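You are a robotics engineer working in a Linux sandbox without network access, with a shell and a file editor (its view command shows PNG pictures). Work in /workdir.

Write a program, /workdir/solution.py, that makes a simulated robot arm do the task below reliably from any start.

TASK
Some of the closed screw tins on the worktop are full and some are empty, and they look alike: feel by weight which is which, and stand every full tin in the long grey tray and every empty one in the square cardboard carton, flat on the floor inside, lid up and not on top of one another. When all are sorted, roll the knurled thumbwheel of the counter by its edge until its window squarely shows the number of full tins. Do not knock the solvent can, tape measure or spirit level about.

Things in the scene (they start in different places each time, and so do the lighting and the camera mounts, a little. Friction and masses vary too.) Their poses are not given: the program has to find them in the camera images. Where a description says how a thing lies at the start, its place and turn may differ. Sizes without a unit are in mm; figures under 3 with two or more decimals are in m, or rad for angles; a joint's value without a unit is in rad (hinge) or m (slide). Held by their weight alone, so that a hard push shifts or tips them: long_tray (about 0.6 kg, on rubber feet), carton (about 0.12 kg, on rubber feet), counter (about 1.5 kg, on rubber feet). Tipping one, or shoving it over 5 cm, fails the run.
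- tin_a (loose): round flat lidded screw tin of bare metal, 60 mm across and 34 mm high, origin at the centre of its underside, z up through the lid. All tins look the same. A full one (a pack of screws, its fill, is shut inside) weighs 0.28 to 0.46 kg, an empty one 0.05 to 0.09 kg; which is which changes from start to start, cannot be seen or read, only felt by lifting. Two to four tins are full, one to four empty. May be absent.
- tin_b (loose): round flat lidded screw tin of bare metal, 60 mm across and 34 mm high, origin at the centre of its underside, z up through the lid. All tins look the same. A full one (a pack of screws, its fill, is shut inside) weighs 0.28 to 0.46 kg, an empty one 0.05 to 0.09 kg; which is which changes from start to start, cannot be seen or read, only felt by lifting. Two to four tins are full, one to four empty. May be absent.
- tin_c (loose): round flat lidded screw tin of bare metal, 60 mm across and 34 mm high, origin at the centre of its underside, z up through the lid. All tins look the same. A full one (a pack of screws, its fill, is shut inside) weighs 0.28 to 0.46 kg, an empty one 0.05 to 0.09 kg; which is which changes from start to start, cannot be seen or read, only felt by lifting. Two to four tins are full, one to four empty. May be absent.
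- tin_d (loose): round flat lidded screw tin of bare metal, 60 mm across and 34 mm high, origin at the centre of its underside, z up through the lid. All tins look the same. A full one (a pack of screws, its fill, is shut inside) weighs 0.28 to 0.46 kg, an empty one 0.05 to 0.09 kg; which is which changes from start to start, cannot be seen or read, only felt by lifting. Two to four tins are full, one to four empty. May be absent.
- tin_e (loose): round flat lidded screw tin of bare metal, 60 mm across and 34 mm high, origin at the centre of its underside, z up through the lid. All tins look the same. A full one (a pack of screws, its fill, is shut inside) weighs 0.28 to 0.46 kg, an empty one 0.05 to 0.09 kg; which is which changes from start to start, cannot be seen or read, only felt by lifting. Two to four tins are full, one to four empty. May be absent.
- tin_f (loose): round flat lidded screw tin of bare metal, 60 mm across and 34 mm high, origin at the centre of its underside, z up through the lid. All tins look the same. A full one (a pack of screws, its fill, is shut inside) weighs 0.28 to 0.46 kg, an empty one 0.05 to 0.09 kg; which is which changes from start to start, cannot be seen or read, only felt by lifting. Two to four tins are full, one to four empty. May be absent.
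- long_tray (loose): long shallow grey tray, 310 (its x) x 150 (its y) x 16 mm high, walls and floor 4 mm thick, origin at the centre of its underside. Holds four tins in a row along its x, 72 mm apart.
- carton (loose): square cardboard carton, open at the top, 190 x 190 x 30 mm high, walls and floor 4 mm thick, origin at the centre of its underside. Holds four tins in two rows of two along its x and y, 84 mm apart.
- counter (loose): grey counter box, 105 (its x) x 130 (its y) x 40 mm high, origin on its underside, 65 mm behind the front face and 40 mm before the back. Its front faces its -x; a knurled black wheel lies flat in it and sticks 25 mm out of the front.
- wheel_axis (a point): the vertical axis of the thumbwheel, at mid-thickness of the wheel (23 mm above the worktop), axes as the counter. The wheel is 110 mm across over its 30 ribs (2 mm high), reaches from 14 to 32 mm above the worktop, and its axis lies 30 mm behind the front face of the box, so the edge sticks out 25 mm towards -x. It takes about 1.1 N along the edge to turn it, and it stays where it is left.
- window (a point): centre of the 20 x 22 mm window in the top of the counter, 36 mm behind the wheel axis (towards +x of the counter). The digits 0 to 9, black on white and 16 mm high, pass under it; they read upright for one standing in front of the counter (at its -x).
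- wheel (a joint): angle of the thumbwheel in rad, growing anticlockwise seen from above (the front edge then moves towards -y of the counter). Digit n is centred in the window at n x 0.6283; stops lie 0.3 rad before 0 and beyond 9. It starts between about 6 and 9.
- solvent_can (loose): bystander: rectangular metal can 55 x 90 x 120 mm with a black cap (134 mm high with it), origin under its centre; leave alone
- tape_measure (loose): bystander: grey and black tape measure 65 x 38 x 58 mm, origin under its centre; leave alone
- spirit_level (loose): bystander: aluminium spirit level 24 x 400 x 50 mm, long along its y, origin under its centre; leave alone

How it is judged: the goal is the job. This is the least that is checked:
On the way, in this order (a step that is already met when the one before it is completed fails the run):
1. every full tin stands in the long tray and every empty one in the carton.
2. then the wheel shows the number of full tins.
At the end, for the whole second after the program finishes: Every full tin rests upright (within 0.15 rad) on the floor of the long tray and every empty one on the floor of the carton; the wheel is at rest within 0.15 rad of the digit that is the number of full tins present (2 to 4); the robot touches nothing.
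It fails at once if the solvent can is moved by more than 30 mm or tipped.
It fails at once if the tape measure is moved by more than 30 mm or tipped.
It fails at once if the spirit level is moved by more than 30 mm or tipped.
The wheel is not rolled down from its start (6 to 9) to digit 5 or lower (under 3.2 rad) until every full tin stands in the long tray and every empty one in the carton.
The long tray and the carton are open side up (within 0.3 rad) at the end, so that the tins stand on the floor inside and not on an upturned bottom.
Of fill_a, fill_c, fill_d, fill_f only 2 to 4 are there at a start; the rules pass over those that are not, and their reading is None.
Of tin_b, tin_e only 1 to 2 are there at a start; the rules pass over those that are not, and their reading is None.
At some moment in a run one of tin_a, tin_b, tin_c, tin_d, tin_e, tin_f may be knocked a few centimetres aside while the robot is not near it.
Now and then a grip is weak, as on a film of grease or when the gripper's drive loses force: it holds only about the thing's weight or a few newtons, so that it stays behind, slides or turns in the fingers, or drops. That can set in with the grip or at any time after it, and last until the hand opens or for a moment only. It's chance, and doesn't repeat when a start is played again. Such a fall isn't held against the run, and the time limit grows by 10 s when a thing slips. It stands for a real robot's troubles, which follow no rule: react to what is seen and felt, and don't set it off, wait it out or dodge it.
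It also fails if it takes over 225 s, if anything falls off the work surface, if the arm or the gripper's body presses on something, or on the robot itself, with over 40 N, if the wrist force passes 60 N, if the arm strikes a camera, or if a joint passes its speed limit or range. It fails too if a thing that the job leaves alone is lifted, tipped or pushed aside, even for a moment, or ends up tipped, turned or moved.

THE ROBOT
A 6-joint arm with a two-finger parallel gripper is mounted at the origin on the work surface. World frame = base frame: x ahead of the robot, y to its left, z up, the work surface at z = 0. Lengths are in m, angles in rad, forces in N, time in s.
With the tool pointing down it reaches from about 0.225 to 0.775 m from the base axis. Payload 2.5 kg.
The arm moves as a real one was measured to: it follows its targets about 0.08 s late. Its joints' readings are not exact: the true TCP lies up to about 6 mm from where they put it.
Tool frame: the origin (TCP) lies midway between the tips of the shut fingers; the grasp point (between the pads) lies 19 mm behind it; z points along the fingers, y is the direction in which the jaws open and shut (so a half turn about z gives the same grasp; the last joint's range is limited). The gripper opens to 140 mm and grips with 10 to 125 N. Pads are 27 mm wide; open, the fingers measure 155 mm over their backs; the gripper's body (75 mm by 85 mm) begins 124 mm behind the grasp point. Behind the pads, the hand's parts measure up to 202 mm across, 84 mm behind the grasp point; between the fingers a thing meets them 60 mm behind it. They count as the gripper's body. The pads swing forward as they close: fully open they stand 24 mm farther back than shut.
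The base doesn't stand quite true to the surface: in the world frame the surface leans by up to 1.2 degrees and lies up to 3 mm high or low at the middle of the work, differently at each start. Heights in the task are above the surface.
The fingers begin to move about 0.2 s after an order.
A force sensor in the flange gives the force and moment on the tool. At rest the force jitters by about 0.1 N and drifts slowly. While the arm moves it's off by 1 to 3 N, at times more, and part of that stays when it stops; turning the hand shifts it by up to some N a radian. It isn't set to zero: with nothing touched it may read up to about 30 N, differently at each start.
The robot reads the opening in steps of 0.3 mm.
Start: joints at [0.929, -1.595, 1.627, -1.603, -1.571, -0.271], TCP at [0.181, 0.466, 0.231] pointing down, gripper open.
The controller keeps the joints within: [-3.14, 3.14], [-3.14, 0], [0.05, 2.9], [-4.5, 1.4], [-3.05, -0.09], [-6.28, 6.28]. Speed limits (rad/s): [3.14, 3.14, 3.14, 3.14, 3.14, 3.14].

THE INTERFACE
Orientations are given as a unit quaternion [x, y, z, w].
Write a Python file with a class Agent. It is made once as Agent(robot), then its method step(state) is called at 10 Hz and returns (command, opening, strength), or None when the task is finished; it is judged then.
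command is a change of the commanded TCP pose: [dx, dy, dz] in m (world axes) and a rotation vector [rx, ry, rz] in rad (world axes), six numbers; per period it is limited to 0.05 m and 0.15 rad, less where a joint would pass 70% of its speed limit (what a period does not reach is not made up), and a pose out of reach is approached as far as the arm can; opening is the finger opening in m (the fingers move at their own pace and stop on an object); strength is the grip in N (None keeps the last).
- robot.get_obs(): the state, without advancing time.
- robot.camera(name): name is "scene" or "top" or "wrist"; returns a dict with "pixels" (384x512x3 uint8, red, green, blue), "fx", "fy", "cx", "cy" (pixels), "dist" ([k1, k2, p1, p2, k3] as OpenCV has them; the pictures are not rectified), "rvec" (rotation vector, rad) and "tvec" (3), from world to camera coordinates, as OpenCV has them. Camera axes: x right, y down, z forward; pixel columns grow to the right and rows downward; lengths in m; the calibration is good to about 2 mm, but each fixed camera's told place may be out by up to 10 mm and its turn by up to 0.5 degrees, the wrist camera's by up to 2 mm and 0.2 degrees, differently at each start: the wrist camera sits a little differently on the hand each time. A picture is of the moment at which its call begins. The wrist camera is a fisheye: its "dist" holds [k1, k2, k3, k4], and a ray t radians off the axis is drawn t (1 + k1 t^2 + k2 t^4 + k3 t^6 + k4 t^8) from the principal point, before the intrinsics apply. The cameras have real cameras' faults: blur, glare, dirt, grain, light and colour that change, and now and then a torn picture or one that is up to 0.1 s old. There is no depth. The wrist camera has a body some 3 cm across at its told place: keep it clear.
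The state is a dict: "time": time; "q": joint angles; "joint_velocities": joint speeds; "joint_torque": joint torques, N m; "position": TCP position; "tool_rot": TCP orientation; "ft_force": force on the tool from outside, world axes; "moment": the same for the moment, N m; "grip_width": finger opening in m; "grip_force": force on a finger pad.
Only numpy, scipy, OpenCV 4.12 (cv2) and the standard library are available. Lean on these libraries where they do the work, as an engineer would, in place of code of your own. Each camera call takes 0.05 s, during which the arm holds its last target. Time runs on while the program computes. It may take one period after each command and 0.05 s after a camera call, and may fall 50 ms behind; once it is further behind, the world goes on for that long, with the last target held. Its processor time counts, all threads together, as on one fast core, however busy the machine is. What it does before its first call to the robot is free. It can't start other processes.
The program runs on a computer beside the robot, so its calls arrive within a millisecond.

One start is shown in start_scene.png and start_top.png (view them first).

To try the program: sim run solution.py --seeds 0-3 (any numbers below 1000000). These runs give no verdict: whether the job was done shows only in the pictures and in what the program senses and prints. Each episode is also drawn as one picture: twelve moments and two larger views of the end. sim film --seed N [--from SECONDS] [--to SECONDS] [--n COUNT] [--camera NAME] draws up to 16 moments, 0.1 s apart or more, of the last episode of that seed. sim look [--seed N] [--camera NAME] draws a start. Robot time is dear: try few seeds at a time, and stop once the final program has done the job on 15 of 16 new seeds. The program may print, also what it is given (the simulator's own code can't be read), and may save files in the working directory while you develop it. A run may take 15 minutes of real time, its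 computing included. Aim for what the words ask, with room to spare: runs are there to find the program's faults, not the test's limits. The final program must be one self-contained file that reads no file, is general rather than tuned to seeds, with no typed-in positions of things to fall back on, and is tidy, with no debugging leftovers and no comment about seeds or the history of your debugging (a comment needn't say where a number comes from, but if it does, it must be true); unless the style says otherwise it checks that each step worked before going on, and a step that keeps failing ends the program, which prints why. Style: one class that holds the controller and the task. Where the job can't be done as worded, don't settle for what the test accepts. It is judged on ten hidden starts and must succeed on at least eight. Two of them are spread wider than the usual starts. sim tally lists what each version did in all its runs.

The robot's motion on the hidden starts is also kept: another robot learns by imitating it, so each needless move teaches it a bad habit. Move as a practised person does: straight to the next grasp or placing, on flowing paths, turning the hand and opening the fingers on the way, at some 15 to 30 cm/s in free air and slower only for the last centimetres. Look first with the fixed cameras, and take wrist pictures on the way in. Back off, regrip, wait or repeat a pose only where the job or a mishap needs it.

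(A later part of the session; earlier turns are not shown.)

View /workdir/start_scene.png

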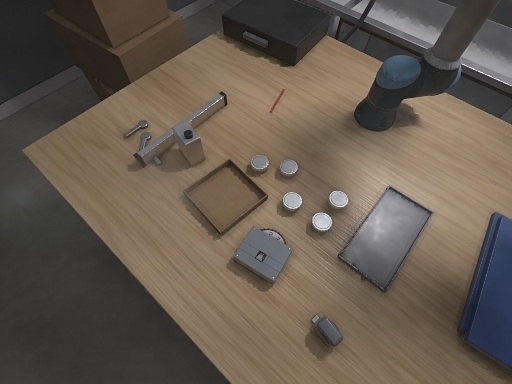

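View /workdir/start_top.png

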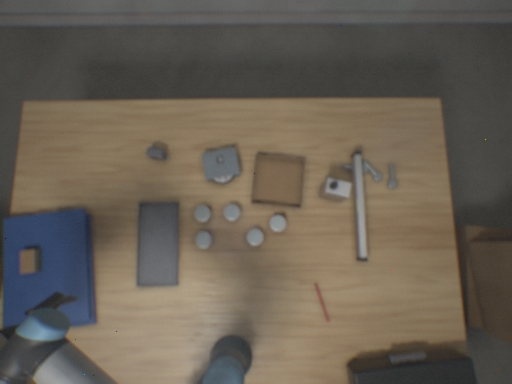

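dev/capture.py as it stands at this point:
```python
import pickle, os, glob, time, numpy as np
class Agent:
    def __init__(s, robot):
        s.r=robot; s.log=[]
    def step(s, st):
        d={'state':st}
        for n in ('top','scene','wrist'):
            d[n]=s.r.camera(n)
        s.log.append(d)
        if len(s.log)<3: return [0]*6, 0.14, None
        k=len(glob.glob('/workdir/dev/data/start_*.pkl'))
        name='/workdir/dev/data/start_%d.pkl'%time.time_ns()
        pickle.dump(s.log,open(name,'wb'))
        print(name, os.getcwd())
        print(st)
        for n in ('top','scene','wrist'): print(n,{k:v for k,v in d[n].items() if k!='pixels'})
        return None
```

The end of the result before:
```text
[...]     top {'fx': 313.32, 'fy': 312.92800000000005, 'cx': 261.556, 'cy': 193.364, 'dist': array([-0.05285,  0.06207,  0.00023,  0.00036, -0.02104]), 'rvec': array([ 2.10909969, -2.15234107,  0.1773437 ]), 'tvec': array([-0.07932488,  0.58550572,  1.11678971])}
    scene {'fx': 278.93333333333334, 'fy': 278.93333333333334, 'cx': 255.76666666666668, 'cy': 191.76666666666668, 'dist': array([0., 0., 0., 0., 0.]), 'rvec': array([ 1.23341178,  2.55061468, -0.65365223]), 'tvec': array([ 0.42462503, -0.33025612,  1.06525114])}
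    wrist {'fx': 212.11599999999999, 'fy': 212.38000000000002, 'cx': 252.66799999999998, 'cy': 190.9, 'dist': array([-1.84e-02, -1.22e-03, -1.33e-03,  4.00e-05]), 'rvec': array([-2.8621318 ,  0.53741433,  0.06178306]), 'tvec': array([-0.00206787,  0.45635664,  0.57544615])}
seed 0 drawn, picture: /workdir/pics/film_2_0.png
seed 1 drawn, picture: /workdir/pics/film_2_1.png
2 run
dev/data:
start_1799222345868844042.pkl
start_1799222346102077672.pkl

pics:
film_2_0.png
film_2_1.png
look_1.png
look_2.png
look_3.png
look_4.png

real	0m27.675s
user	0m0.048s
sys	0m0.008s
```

```bash
cd /workdir; sed -i '/print(st)/d;/for n in (.top.,.scene.,.wrist.): print/d; s/len(s.log)<3/len(s.log)<2/' dev/capture.py; time sim run dev/capture.py --seeds 2-23 | grep -v peaks | grep -v drawn | head -80; cd dev/data; i=0; for f in $(ls start_*.pkl|sort); do echo $f; done | wc -l
```

```text
seed 2: ran (1.7 s)
  printed:
    /workdir/dev/data/start_1799222377064022081.pkl /workdir
seed 3: ran (1.7 s)
  printed:
    /workdir/dev/data/start_1799222381130329202.pkl /workdir
seed 4: ran (1.7 s)
  printed:
    /workdir/dev/data/start_1799222380680352168.pkl /workdir
seed 5: ran (1.7 s)
  printed:
    /workdir/dev/data/start_1799222382755443267.pkl /workdir
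seed 6: ran (1.82 s, 0.12 s of it while the program computed)
  printed:
    /workdir/dev/data/start_1799222386566380689.pkl /workdir
seed 7: ran (1.7 s)
  printed:
    /workdir/dev/data/start_1799222391032113016.pkl /workdir
seed 8: ran (1.7 s)
  printed:
    /workdir/dev/data/start_1799222394664503479.pkl /workdir
seed 9: ran (1.7 s)
  printed:
    /workdir/dev/data/start_1799222395634516566.pkl /workdir
seed 10: ran (1.7 s)
  printed:
    /workdir/dev/data/start_1799222399384567721.pkl /workdir
seed 11: ran (1.7 s)
  printed:
    /workdir/dev/data/start_1799222400945334904.pkl /workdir
seed 12: ran (1.7 s)
  printed:
    /workdir/dev/data/start_1799222405113788747.pkl /workdir
seed 13: ran (1.7 s)
  printed:
    /workdir/dev/data/start_1799222405817236711.pkl /workdir
seed 14: ran (1.7 s)
  printed:
    /workdir/dev/data/start_1799222409011240869.pkl /workdir
seed 15: ran (1.7 s)
  printed:
    /workdir/dev/data/start_1799222409818560681.pkl /workdir
seed 16: ran (1.7 s)
  printed:
    /workdir/dev/data/start_1799222412862553260.pkl /workdir
seed 17: ran (1.7 s)
  printed:
    /workdir/dev/data/start_1799222413687505409.pkl /workdir
seed 18: ran (1.7 s)
  printed:
    /workdir/dev/data/start_1799222416804865674.pkl /workdir
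seed 19: ran (1.7 s)
  printed:
    /workdir/dev/data/start_1799222417703080251.pkl /workdir
seed 20: ran (1.7 s)
  printed:
    /workdir/dev/data/start_1799222421230352302.pkl /workdir
seed 21: ran (1.7 s)
  printed:
    /workdir/dev/data/start_1799222421574435057.pkl /workdir
seed 22: ran (1.7 s)
  printed:
    /workdir/dev/data/start_1799222424075345544.pkl /workdir
seed 23: ran (1.7 s)
  printed:
    /workdir/dev/data/start_1799222424840730892.pkl /workdir
22 run
24

real	1m20.329s
user	0m0.045s
sys	0m0.137s
```

```bash
cd /workdir/dev/data; i=0; for f in $(ls start_*.pkl|sort); do mv $f s$i.pkl; i=$((i+1)); done; mv s3.pkl t; mv s4.pkl s3.pkl; mv t s4.pkl
cd ..; cat > common.py <<'E'
import pickle, numpy as np, cv2
from scipy.spatial.transform import Rotation as Rot
def load(i): return pickle.load(open('/workdir/dev/data/s%d.pkl'%i,'rb'))
def proj(c,P):
    P=np.asarray(P,float); sh=P.shape[:-1]
    Q=P.reshape(-1,3)@Rot.from_rotvec(c['rvec']).as_matrix().T+c['tvec']
    d=c['dist']
    if len(d)==4:
        r=np.hypot(Q[:,0],Q[:,1])+1e-12; t=np.arctan2(r,Q[:,2]); t2=t*t
        s=t*(1+t2*(d[0]+t2*(d[1]+t2*(d[2]+t2*d[3]))))/r
        x,y=Q[:,0]*s,Q[:,1]*s
    else:
        a,b=Q[:,0]/Q[:,2],Q[:,1]/Q[:,2]; r2=a*a+b*b
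        k=1+r2*(d[0]+r2*(d[1]+r2*d[4]))
        x=a*k+2*d[2]*a*b+d[3]*(r2+2*a*a); y=b*k+d[2]*(r2+2*b*b)+2*d[3]*a*b
    return np.stack([x*c['fx']+c['cx'],y*c['fy']+c['cy']],-1).reshape(*sh,2)
def ortho(c,z,x0=0.1,x1=0.95,y0=-0.6,y1=0.6,res=0.002):
    xs=np.arange(x1,x0,-res); ys=np.arange(y1,y0,-res)
    X,Y=np.meshgrid(xs,ys,indexing='ij')
    uv=proj(c,np.stack([X,Y,np.full_like(X,z)],-1)).astype(np.float32)
    return cv2.remap(c['pixels'],uv[...,0],uv[...,1],cv2.INTER_CUBIC)
def save(n,im): cv2.imwrite('/workdir/dev/'+n+'.png',im[...,::-1])
def grid(ims,n):
    while len(ims)%n: ims=ims+[ims[0]*0]
    return np.vstack([np.hstack(ims[i:i+n]) for i in range(0,len(ims),n)])
E
python3 -c "
from common import *
for k in range(2):
  save('o%d'%k,grid([ortho(load(i)[-1]['top'],0.02,res=0.0025) for i in range(12*k,12*k+12)],4))
save('os',grid([ortho(load(i)[-1]['scene'],0.02,res=0.0025) for i in range(12)],4))
for n in ('top','scene','wrist'):
  c=load(0)[0][n];R=Rot.from_rotvec(c['rvec']).as_matrix();p=-R.T@c['tvec'];print(n,p)
st=load(0)[0]['state'];T=Rot.from_quat(st['tool_rot']).as_matrix();print(T.T@(p-st['position']),T.T@R.T)
"
```

View /workdir/dev/o0.png

View /workdir/dev/o1.png

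View /workdir/dev/os.png

```text
top [ 0.38941704 -0.1203092   1.18069196]
scene [0.88770446 0.16623829 0.81601437]
wrist [0.21079646 0.53684433 0.45471557]
[ 0.07674508  0.00194088 -0.22353231] [[-3.57219828e-04 -9.73061443e-01 -2.30545659e-01]
 [ 9.99999685e-01 -5.11010136e-04  6.07361446e-04]
 [-7.08811174e-04 -2.30545369e-01  9.73061319e-01]]
```

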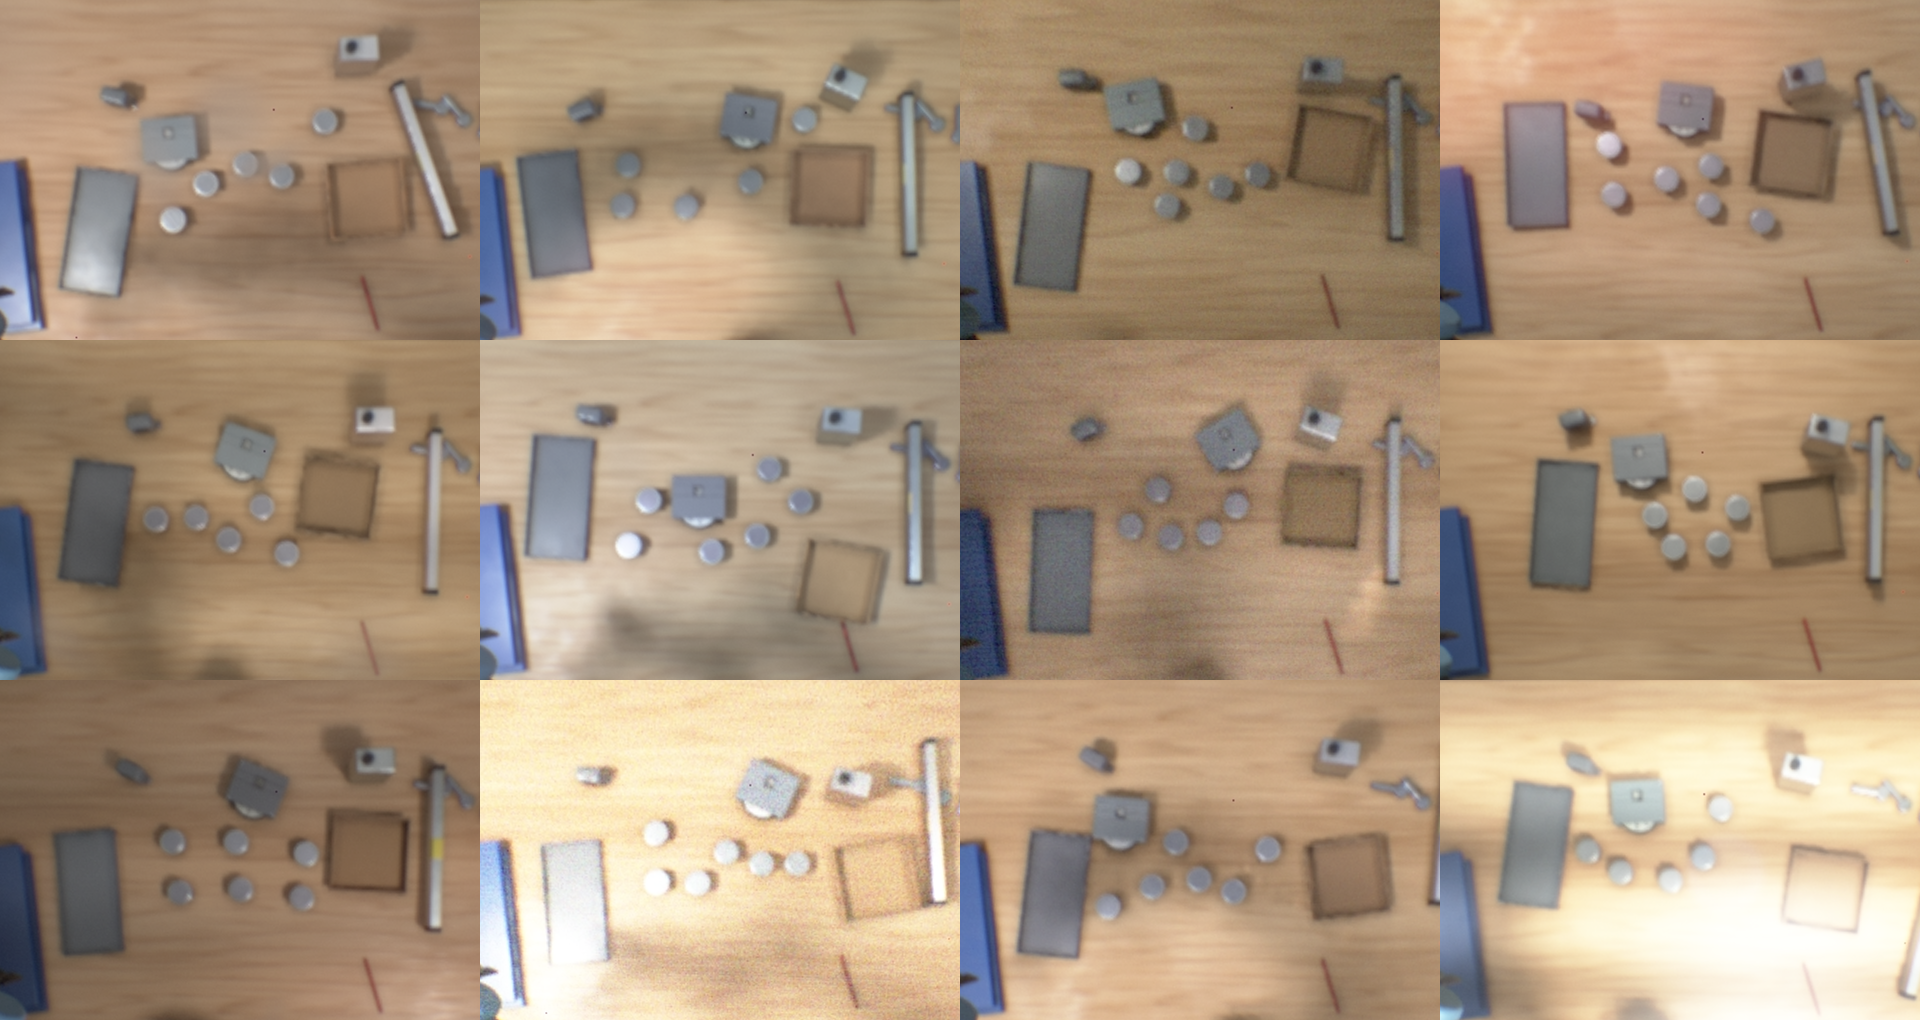

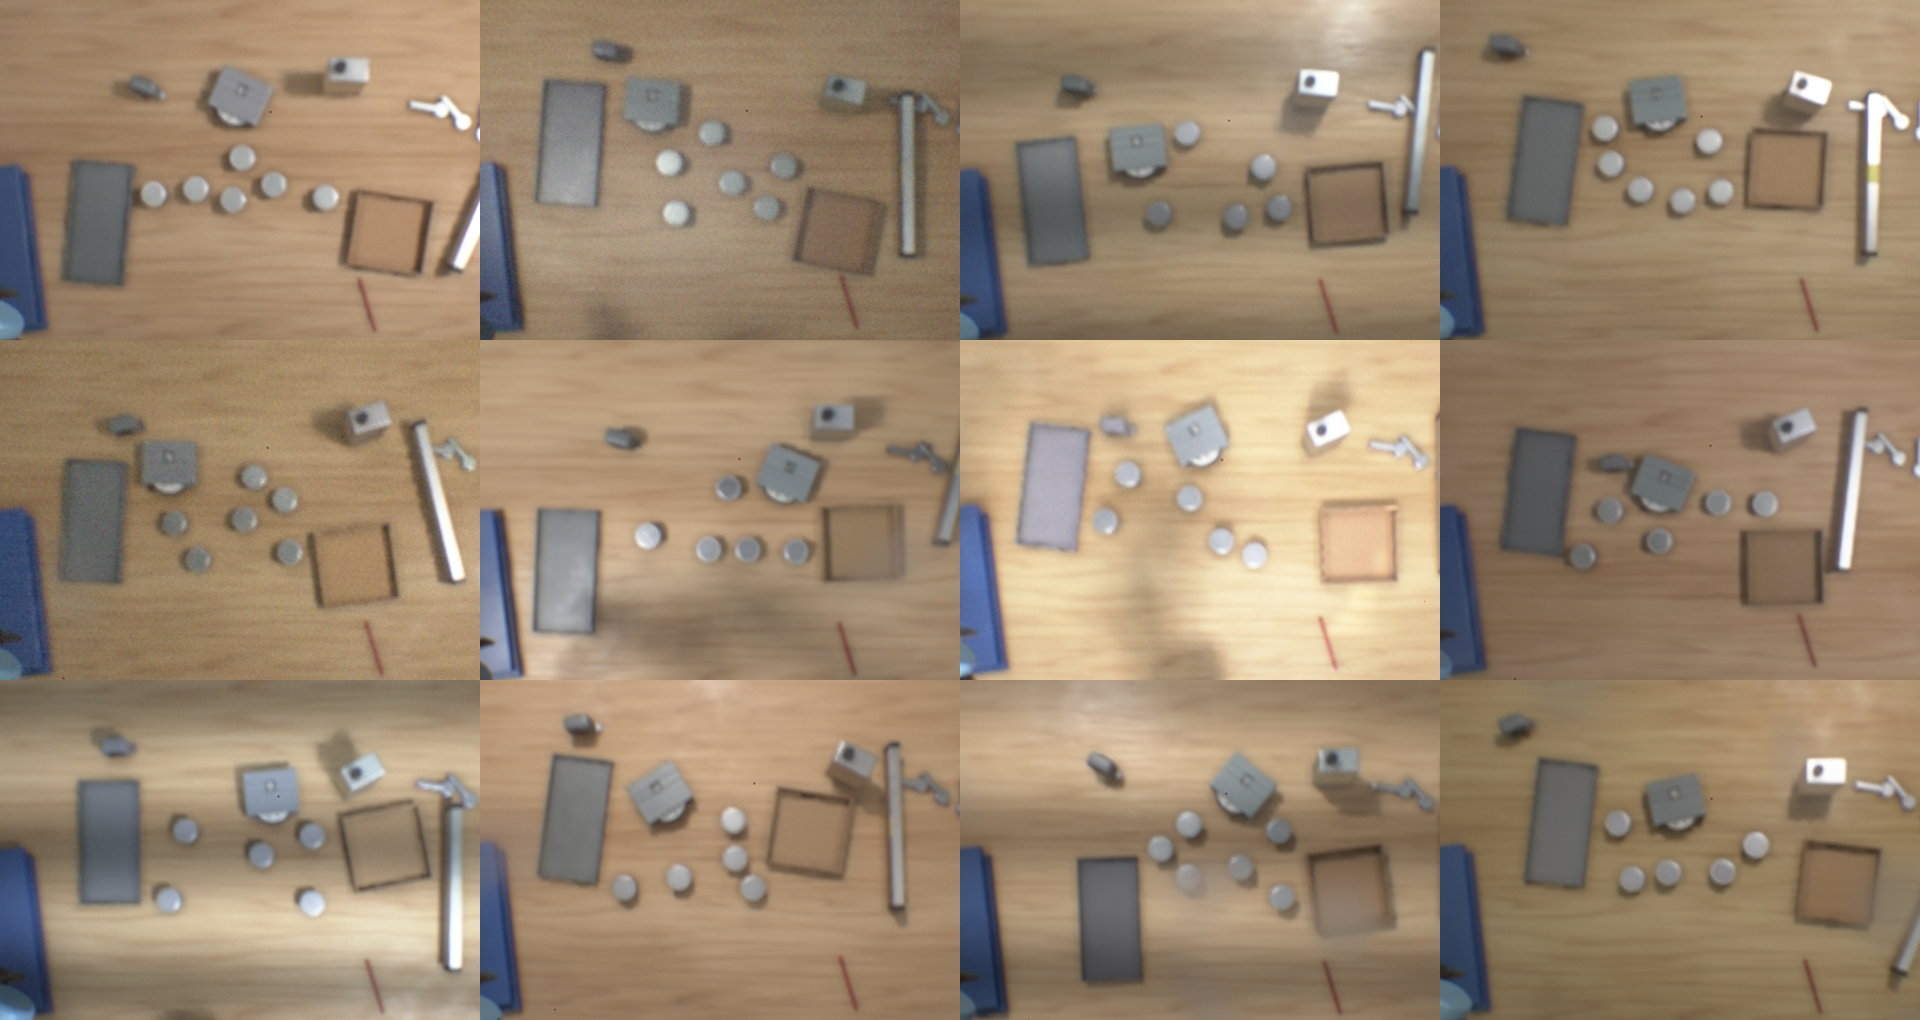

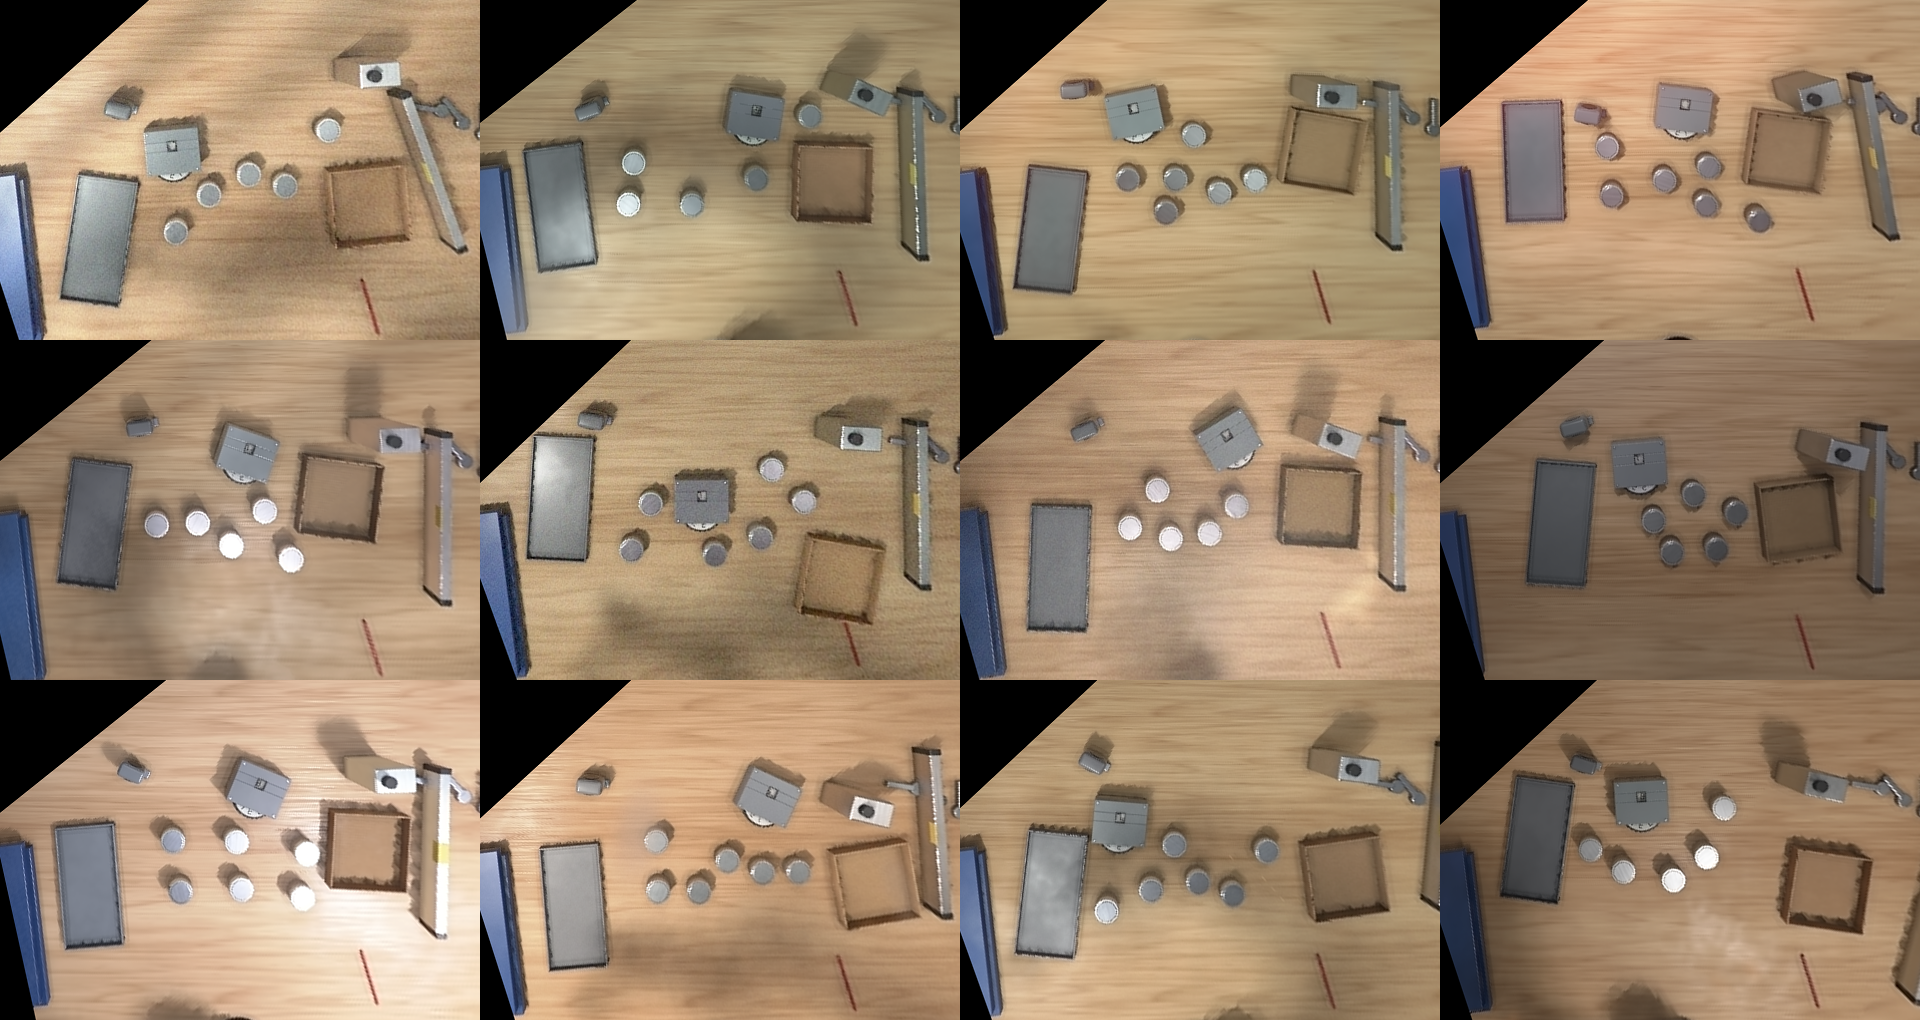

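```bash
cd /workdir/dev; cat > det.py <<'E'
from common import *
import time
from scipy import fft
cv2.setNumThreads(1)
RES=0.003; X0,Y0=0.15,-0.72; NX,NY=256,448
def plan(c,z):
    X,Y=np.meshgrid(X0+RES*np.arange(NX),Y0+RES*np.arange(NY),indexing='ij')
    uv=proj(c,np.stack([X,Y,np.full_like(X,z)],-1)).astype(np.float32)
    return cv2.remap(c['f'],uv[...,0],uv[...,1],cv2.INTER_LINEAR,borderMode=cv2.BORDER_REPLICATE)
def feat(px):
    L=np.log(cv2.GaussianBlur(px.astype(np.float32),(0,0),0.7)+12)
    return np.dstack([L.mean(2),2.5*(L[...,2]-L[...,0])])
def edges(f):
    gx=cv2.Sobel(f,-1,0,1)/8; gy=cv2.Sobel(f,-1,1,0)/8
    e=((gx+1j*gy)**2).sum(2); m=(gx*gx+gy*gy).sum(2)
    return (e/(m+8*np.median(m))).astype(np.complex64)
def rect(a,b,cx=0,step=RES):
    P=[];N=[]
    for s in (1,-1):
        for t in np.arange(-b/2+step,b/2,step): P.append(cx+s*a/2+1j*t);N.append(s)
        for t in np.arange(-a/2+step,a/2,step): P.append(cx+t+1j*s*b/2);N.append(1j*s)
    return np.array(P),np.array(N,complex)
def circ(r,n=48):
    N=np.exp(2j*np.pi*np.arange(n)/n); return r*N,N
def corr(E,P,N,yaw):
    r=np.exp(1j*yaw);P=P*r/RES;N=N*r
    K=np.zeros(E.shape,np.complex64)
    np.add.at(K,(np.rint(P.real).astype(int),np.rint(P.imag).astype(int)),N*N/len(P))
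    return fft.ifft2(E*np.conj(fft.fft2(K))).real
if __name__=='__main__':
  ims=[]
  for i in range(24):
    d=load(i)[-1];t=time.time();row=[]
    for n in ('top','scene'):
        c=d[n];c['f']=feat(c['pixels']);f=plan(c,0.034);E=edges(f)
        s=corr(fft.fft2(E),*circ(0.03),0)
        g=f[...,1]-cv2.blur(f[...,1],(61,61))
        row+= [np.clip(s*300,0,255),np.clip(60+g*100,0,255)]
    ims.append(np.hstack(row)[::-1,::-1].astype(np.uint8))
  cv2.imwrite('a.png',np.vstack([ims[k] for k in (0,6,9,11,22)]))
E
python3 det.py
```

View /workdir/dev/a.png

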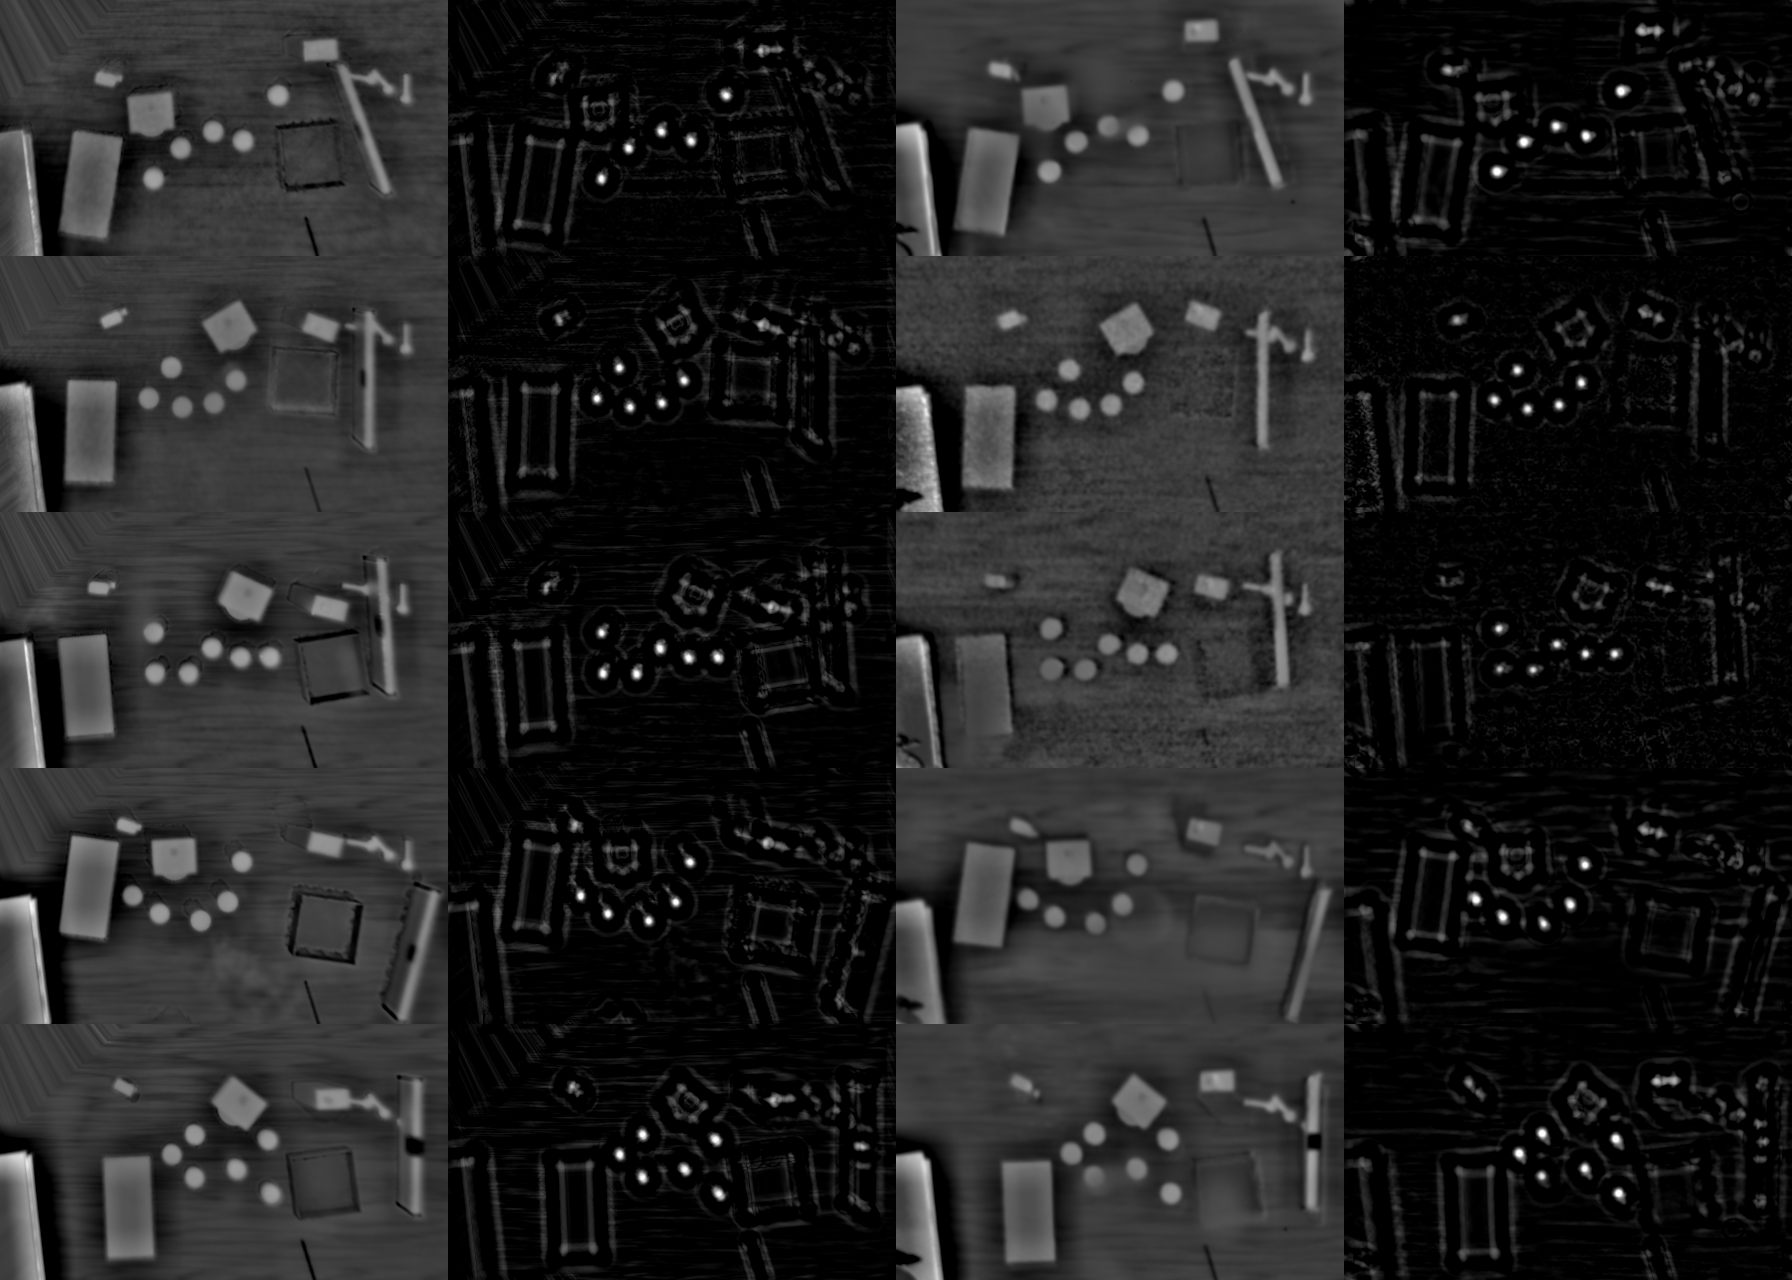

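```bash
cd /workdir/dev; cat > det.py <<'E'
from common import *
import time
from scipy import fft, ndimage
cv2.setNumThreads(1)
RES=0.004; X0,Y0=0.14,-0.72; NX,NY=200,360
GX,GY=np.meshgrid(X0+RES*np.arange(NX),Y0+RES*np.arange(NY),indexing='ij')
def plan(c,z):
    s=c.get('shift',0j)
    uv=proj(c,np.stack([GX+s.real,GY+s.imag,np.full_like(GX,z)],-1)).astype(np.float32)
    return cv2.remap(c['f'],uv[...,0],uv[...,1],cv2.INTER_LINEAR,borderMode=cv2.BORDER_REPLICATE)
def feat(px):
    L=np.log(cv2.GaussianBlur(px.astype(np.float32),(0,0),0.8)+12)
    return np.dstack([L.mean(2),L[...,2]-L[...,0]])
def grad(f): return (cv2.Sobel(f,-1,0,1)+1j*cv2.Sobel(f,-1,1,0))/8
def edges(f):
    g=grad(f)*[1,2]
    e=(g**2).sum(2); m=(abs(g)**2).sum(2)
    return (e/(m+8*np.median(m))).astype(np.complex64)
def greyedge(f):
    g=-grad(f[...,1]); 
    return (g/np.hypot(abs(g),0.035)).astype(np.complex64)
def rect(a,b,cx=0,step=RES):
    P=[];N=[]
    for s in (1,-1):
        for t in np.arange(-b/2+step,b/2,step): P.append(cx+s*a/2+1j*t);N.append(s)
        for t in np.arange(-a/2+step,a/2,step): P.append(cx+t+1j*s*b/2);N.append(1j*s)
    return np.array(P),np.array(N,complex)
def circ(r,n=48):
    N=np.exp(2j*np.pi*np.arange(n)/n); return r*N,N
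def counter():
    P,N=rect(.105,.13,.0225);k=~((N==-1)&(abs(P.imag)<.046));p,n=circ(.054,84);j=p.real<-.03
    return np.r_[P[k],p[j]],np.r_[N[k],n[j]]
def corr(E,P,N,yaw,pw):
    r=np.exp(1j*yaw);P=P*r/RES;N=N*r
    K=np.zeros(E.shape,np.complex64)
    np.add.at(K,(np.rint(P.real).astype(int),np.rint(P.imag).astype(int)),N**pw/len(P))
    return fft.ifft2(E*np.conj(fft.fft2(K))).real
M={'tray':(rect(.31,.15),.016,np.pi,48,1),'counter':(counter(),.04,2*np.pi,60,1),'carton':(rect(.186,.186),.03,np.pi/2,24,2),
 'level':(rect(.024,.4),.05,np.pi,60,1),'can':(rect(.055,.09),.12,np.pi,18,1),'tape':(rect(.06,.036),.055,np.pi,12,1)}
def detect(d):
    cs=[d['top'],d['scene']]
    for c in cs: c['f']=feat(c['pixels']);c['shift']=0j
    a,b=[np.maximum(corr(fft.fft2(greyedge(plan(c,.034))),*circ(.03),0,1),0)**3 for c in cs]
    m=12;r=cv2.matchTemplate(a,b[m:-m,m:-m],cv2.TM_CCORR);i,j=np.unravel_index(r.argmax(),r.shape)
    s=RES*((i-m)+1j*(j-m));cs[0]['shift']=s/2;cs[1]['shift']=-s/2
    out={'shift':s}
    S=corr(fft.fft2(sum(greyedge(plan(c,.034)) for c in cs)/2),*circ(.03),0,1)
    pk=np.argwhere((S==ndimage.maximum_filter(S,13))&(S>.3));pk=sorted(pk,key=lambda p:-S[tuple(p)])
    out['tins']=[(GX[tuple(p)]+1j*GY[tuple(p)],S[tuple(p)]) for p in pk]
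    free=np.ones(GX.shape,bool)
    for p,s in out['tins']:
        if s>.6: free&=abs(GX+1j*GY-p)>.045
    for n,((P,N),z,per,k,pw) in M.items():
        E=fft.fft2(sum((greyedge if pw==1 else edges)(plan(c,z)) for c in cs)/2)
        yaws=np.arange(k)*per/k;S=np.array([corr(E,P,N,y,pw) for y in yaws])*free
        a,i,j=np.unravel_index(S.argmax(),S.shape);p=GX[i,j]+1j*GY[i,j]
        out[n]=(p,yaws[a],S.max(),(S*(abs(GX+1j*GY-p)>.05)).max())
        L=(GX+1j*GY-p)*np.exp(-1j*yaws[a]);free&=(abs(L.real)>abs(P.real).max()+.02)|(abs(L.imag)>abs(P.imag).max()+.02)
    return out
if __name__=='__main__':
  ims=[]
  for i in range(24):
    d=load(i)[-1];t=time.time();o=detect(d)
    print(i,'%.2f'%(time.time()-t),np.round(o['shift'],3),[round(float(s),2) for p,s in o['tins']][:8],' '.join('%s %.2f/%.2f'%(n,*o[n][2:]) for n in M))
    c=d['top'];im=c['pixels'].copy();im=cv2.resize(im,None,fx=1.5,fy=1.5)
    def dr(P,z,col):
        P=P+c['shift']
        for u in proj(c,np.c_[P.real,P.imag,np.full(len(P),z)]): cv2.circle(im,tuple(int(round(v*1.5+.25)) for v in u),0,col,-1)
    for p,s in o['tins']:
        if s>.55: dr(p+circ(.03)[0],.034,(255,0,0))
    for n in M: dr(o[n][0]+M[n][0][0]*np.exp(1j*o[n][1]),M[n][1],(0,255,0))
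    ims.append(im[170:470,150:630])
  save('a',grid(ims,4))
E
python3 det.py
```

View /workdir/dev/a.png

```text
0 4.16 (0.016+0.004j) [0.93, 0.93, 0.92, 0.91, 0.89, 0.72, 0.51, 0.5] tray 0.89/0.54 counter 0.88/0.56 carton 0.48/0.38 level 0.86/0.83 can 0.89/0.35 tape 0.69/0.64
1 1.00 (-0.012+0.012j) [0.94, 0.93, 0.93, 0.93, 0.92, 0.8, 0.6, 0.53] tray 0.91/0.53 counter 0.88/0.54 carton 0.58/0.40 level 0.84/0.76 can 0.85/0.38 tape 0.48/0.45
2 0.73 (0.008-0.008j) [0.95, 0.94, 0.94, 0.94, 0.93, 0.93, 0.62, 0.54] tray 0.86/0.51 counter 0.92/0.65 carton 0.47/0.35 level 0.79/0.69 can 0.89/0.45 tape 0.51/0.50
3 0.71 (-0.004-0.012j) [0.94, 0.94, 0.93, 0.93, 0.92, 0.89, 0.58, 0.49] tray 0.85/0.53 counter 0.89/0.54 carton 0.60/0.36 level 0.84/0.74 can 0.89/0.44 tape 0.86/0.48
4 0.84 (0.004+0j) [0.93, 0.93, 0.92, 0.9, 0.9, 0.81, 0.52, 0.51] tray 0.93/0.55 counter 0.89/0.62 carton 0.67/0.39 level 0.74/0.70 can 0.79/0.39 tape 0.58/0.58
5 3.00 (-0.004+0j) [0.93, 0.93, 0.93, 0.93, 0.92, 0.87, 0.64, 0.51] tray 0.88/0.52 counter 0.89/0.61 carton 0.61/0.37 level 0.79/0.74 can 0.86/0.41 tape 0.60/0.58
6 0.88 (-0.004-0.004j) [0.92, 0.92, 0.92, 0.92, 0.92, 0.76, 0.54, 0.53] tray 0.91/0.56 counter 0.87/0.61 carton 0.56/0.39 level 0.86/0.74 can 0.87/0.46 tape 0.51/0.50
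7 0.83 (0.004-0.008j) [0.94, 0.94, 0.94, 0.93, 0.93, 0.78, 0.54, 0.52] tray 0.94/0.56 counter 0.90/0.57 carton 0.68/0.43 level 0.87/0.75 can 0.90/0.42 tape 0.46/0.46
8 1.91 (-0.008-0.004j) [0.94, 0.93, 0.93, 0.92, 0.88, 0.87, 0.71, 0.59] tray 0.92/0.56 counter 0.89/0.60 carton 0.78/0.39 level 0.64/0.55 can 0.86/0.40 tape 0.53/0.49
9 1.89 (0.012+0j) [0.93, 0.93, 0.93, 0.91, 0.9, 0.86, 0.61, 0.52] tray 0.75/0.48 counter 0.88/0.57 carton 0.47/0.36 level 0.87/0.84 can 0.89/0.38 tape 0.68/0.68
10 1.20 -0.008j [0.95, 0.95, 0.94, 0.94, 0.94, 0.94, 0.76, 0.53] tray 0.91/0.53 counter 0.92/0.59 carton 0.63/0.39 level 0.88/0.75 can 0.87/0.42 tape 0.58/0.56
11 0.80 (-0.008+0.004j) [0.93, 0.93, 0.91, 0.91, 0.88, 0.71, 0.54, 0.52] tray 0.91/0.55 counter 0.88/0.56 carton 0.63/0.38 level 0.80/0.68 can 0.87/0.40 tape 0.46/0.43
12 1.03 (-0.008+0.004j) [0.93, 0.92, 0.92, 0.91, 0.91, 0.89, 0.7, 0.6] tray 0.90/0.53 counter 0.89/0.57 carton 0.75/0.38 level 0.61/0.58 can 0.88/0.37 tape 0.67/0.63
13 1.24 (0.012+0.004j) [0.91, 0.91, 0.9, 0.9, 0.89, 0.87, 0.72, 0.55] tray 0.88/0.52 counter 0.89/0.58 carton 0.51/0.36 level 0.87/0.76 can 0.89/0.43 tape 0.56/0.50
14 1.75 (-0.004+0j) [0.93, 0.93, 0.93, 0.92, 0.91, 0.7, 0.53, 0.53] tray 0.92/0.53 counter 0.87/0.59 carton 0.67/0.38 level 0.83/0.75 can 0.86/0.48 tape 0.53/0.52
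15 1.69 0j [0.94, 0.93, 0.93, 0.92, 0.91, 0.91, 0.53, 0.53] tray 0.90/0.51 counter 0.90/0.59 carton 0.73/0.38 level 0.65/0.57 can 0.83/0.40 tape 0.49/0.45
16 0.98 (-0.012-0.016j) [0.92, 0.91, 0.91, 0.89, 0.89, 0.89, 0.76, 0.5] tray 0.87/0.51 counter 0.89/0.59 carton 0.66/0.37 level 0.73/0.64 can 0.66/0.44 tape 0.50/0.48
17 1.94 (-0.016+0.004j) [0.95, 0.93, 0.93, 0.93, 0.92, 0.72, 0.52, 0.51] tray 0.82/0.50 counter 0.87/0.64 carton 0.60/0.38 level 0.87/0.75 can 0.89/0.39 tape 0.55/0.52
18 2.08 (-0.004-0.004j) [0.94, 0.93, 0.92, 0.9, 0.88, 0.71, 0.55, 0.51] tray 0.92/0.55 counter 0.89/0.61 carton 0.67/0.35 level 0.85/0.73 can 0.85/0.40 tape 0.53/0.47
19 1.52 (0.012+0.004j) [0.94, 0.94, 0.93, 0.92, 0.92, 0.68, 0.52, 0.5] tray 0.92/0.56 counter 0.89/0.58 carton 0.78/0.40 level 0.75/0.74 can 0.87/0.41 tape 0.60/0.57
20 1.76 (-0.004-0.004j) [0.95, 0.93, 0.92, 0.9, 0.9, 0.76, 0.63, 0.55] tray 0.92/0.55 counter 0.89/0.60 carton 0.72/0.38 level 0.78/0.69 can 0.86/0.44 tape 0.54/0.49
21 1.08 (0.012+0.012j) [0.91, 0.91, 0.9, 0.89, 0.88, 0.65, 0.53, 0.49] tray 0.90/0.53 counter 0.84/0.57 carton 0.63/0.38 level 0.81/0.69 can 0.83/0.42 tape 0.53/0.49
22 1.42 (0.004-0.012j) [0.94, 0.93, 0.93, 0.92, 0.89, 0.82, 0.57, 0.53] tray 0.88/0.54 counter 0.88/0.59 carton 0.57/0.46 level 0.68/0.55 can 0.88/0.40 tape 0.84/0.53
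23 1.91 (0.004-0.012j) [0.95, 0.94, 0.94, 0.93, 0.93, 0.58, 0.54, 0.54] tray 0.93/0.56 counter 0.91/0.63 carton 0.64/0.38 level 0.79/0.70 can 0.87/0.41 tape 0.54/0.50
```

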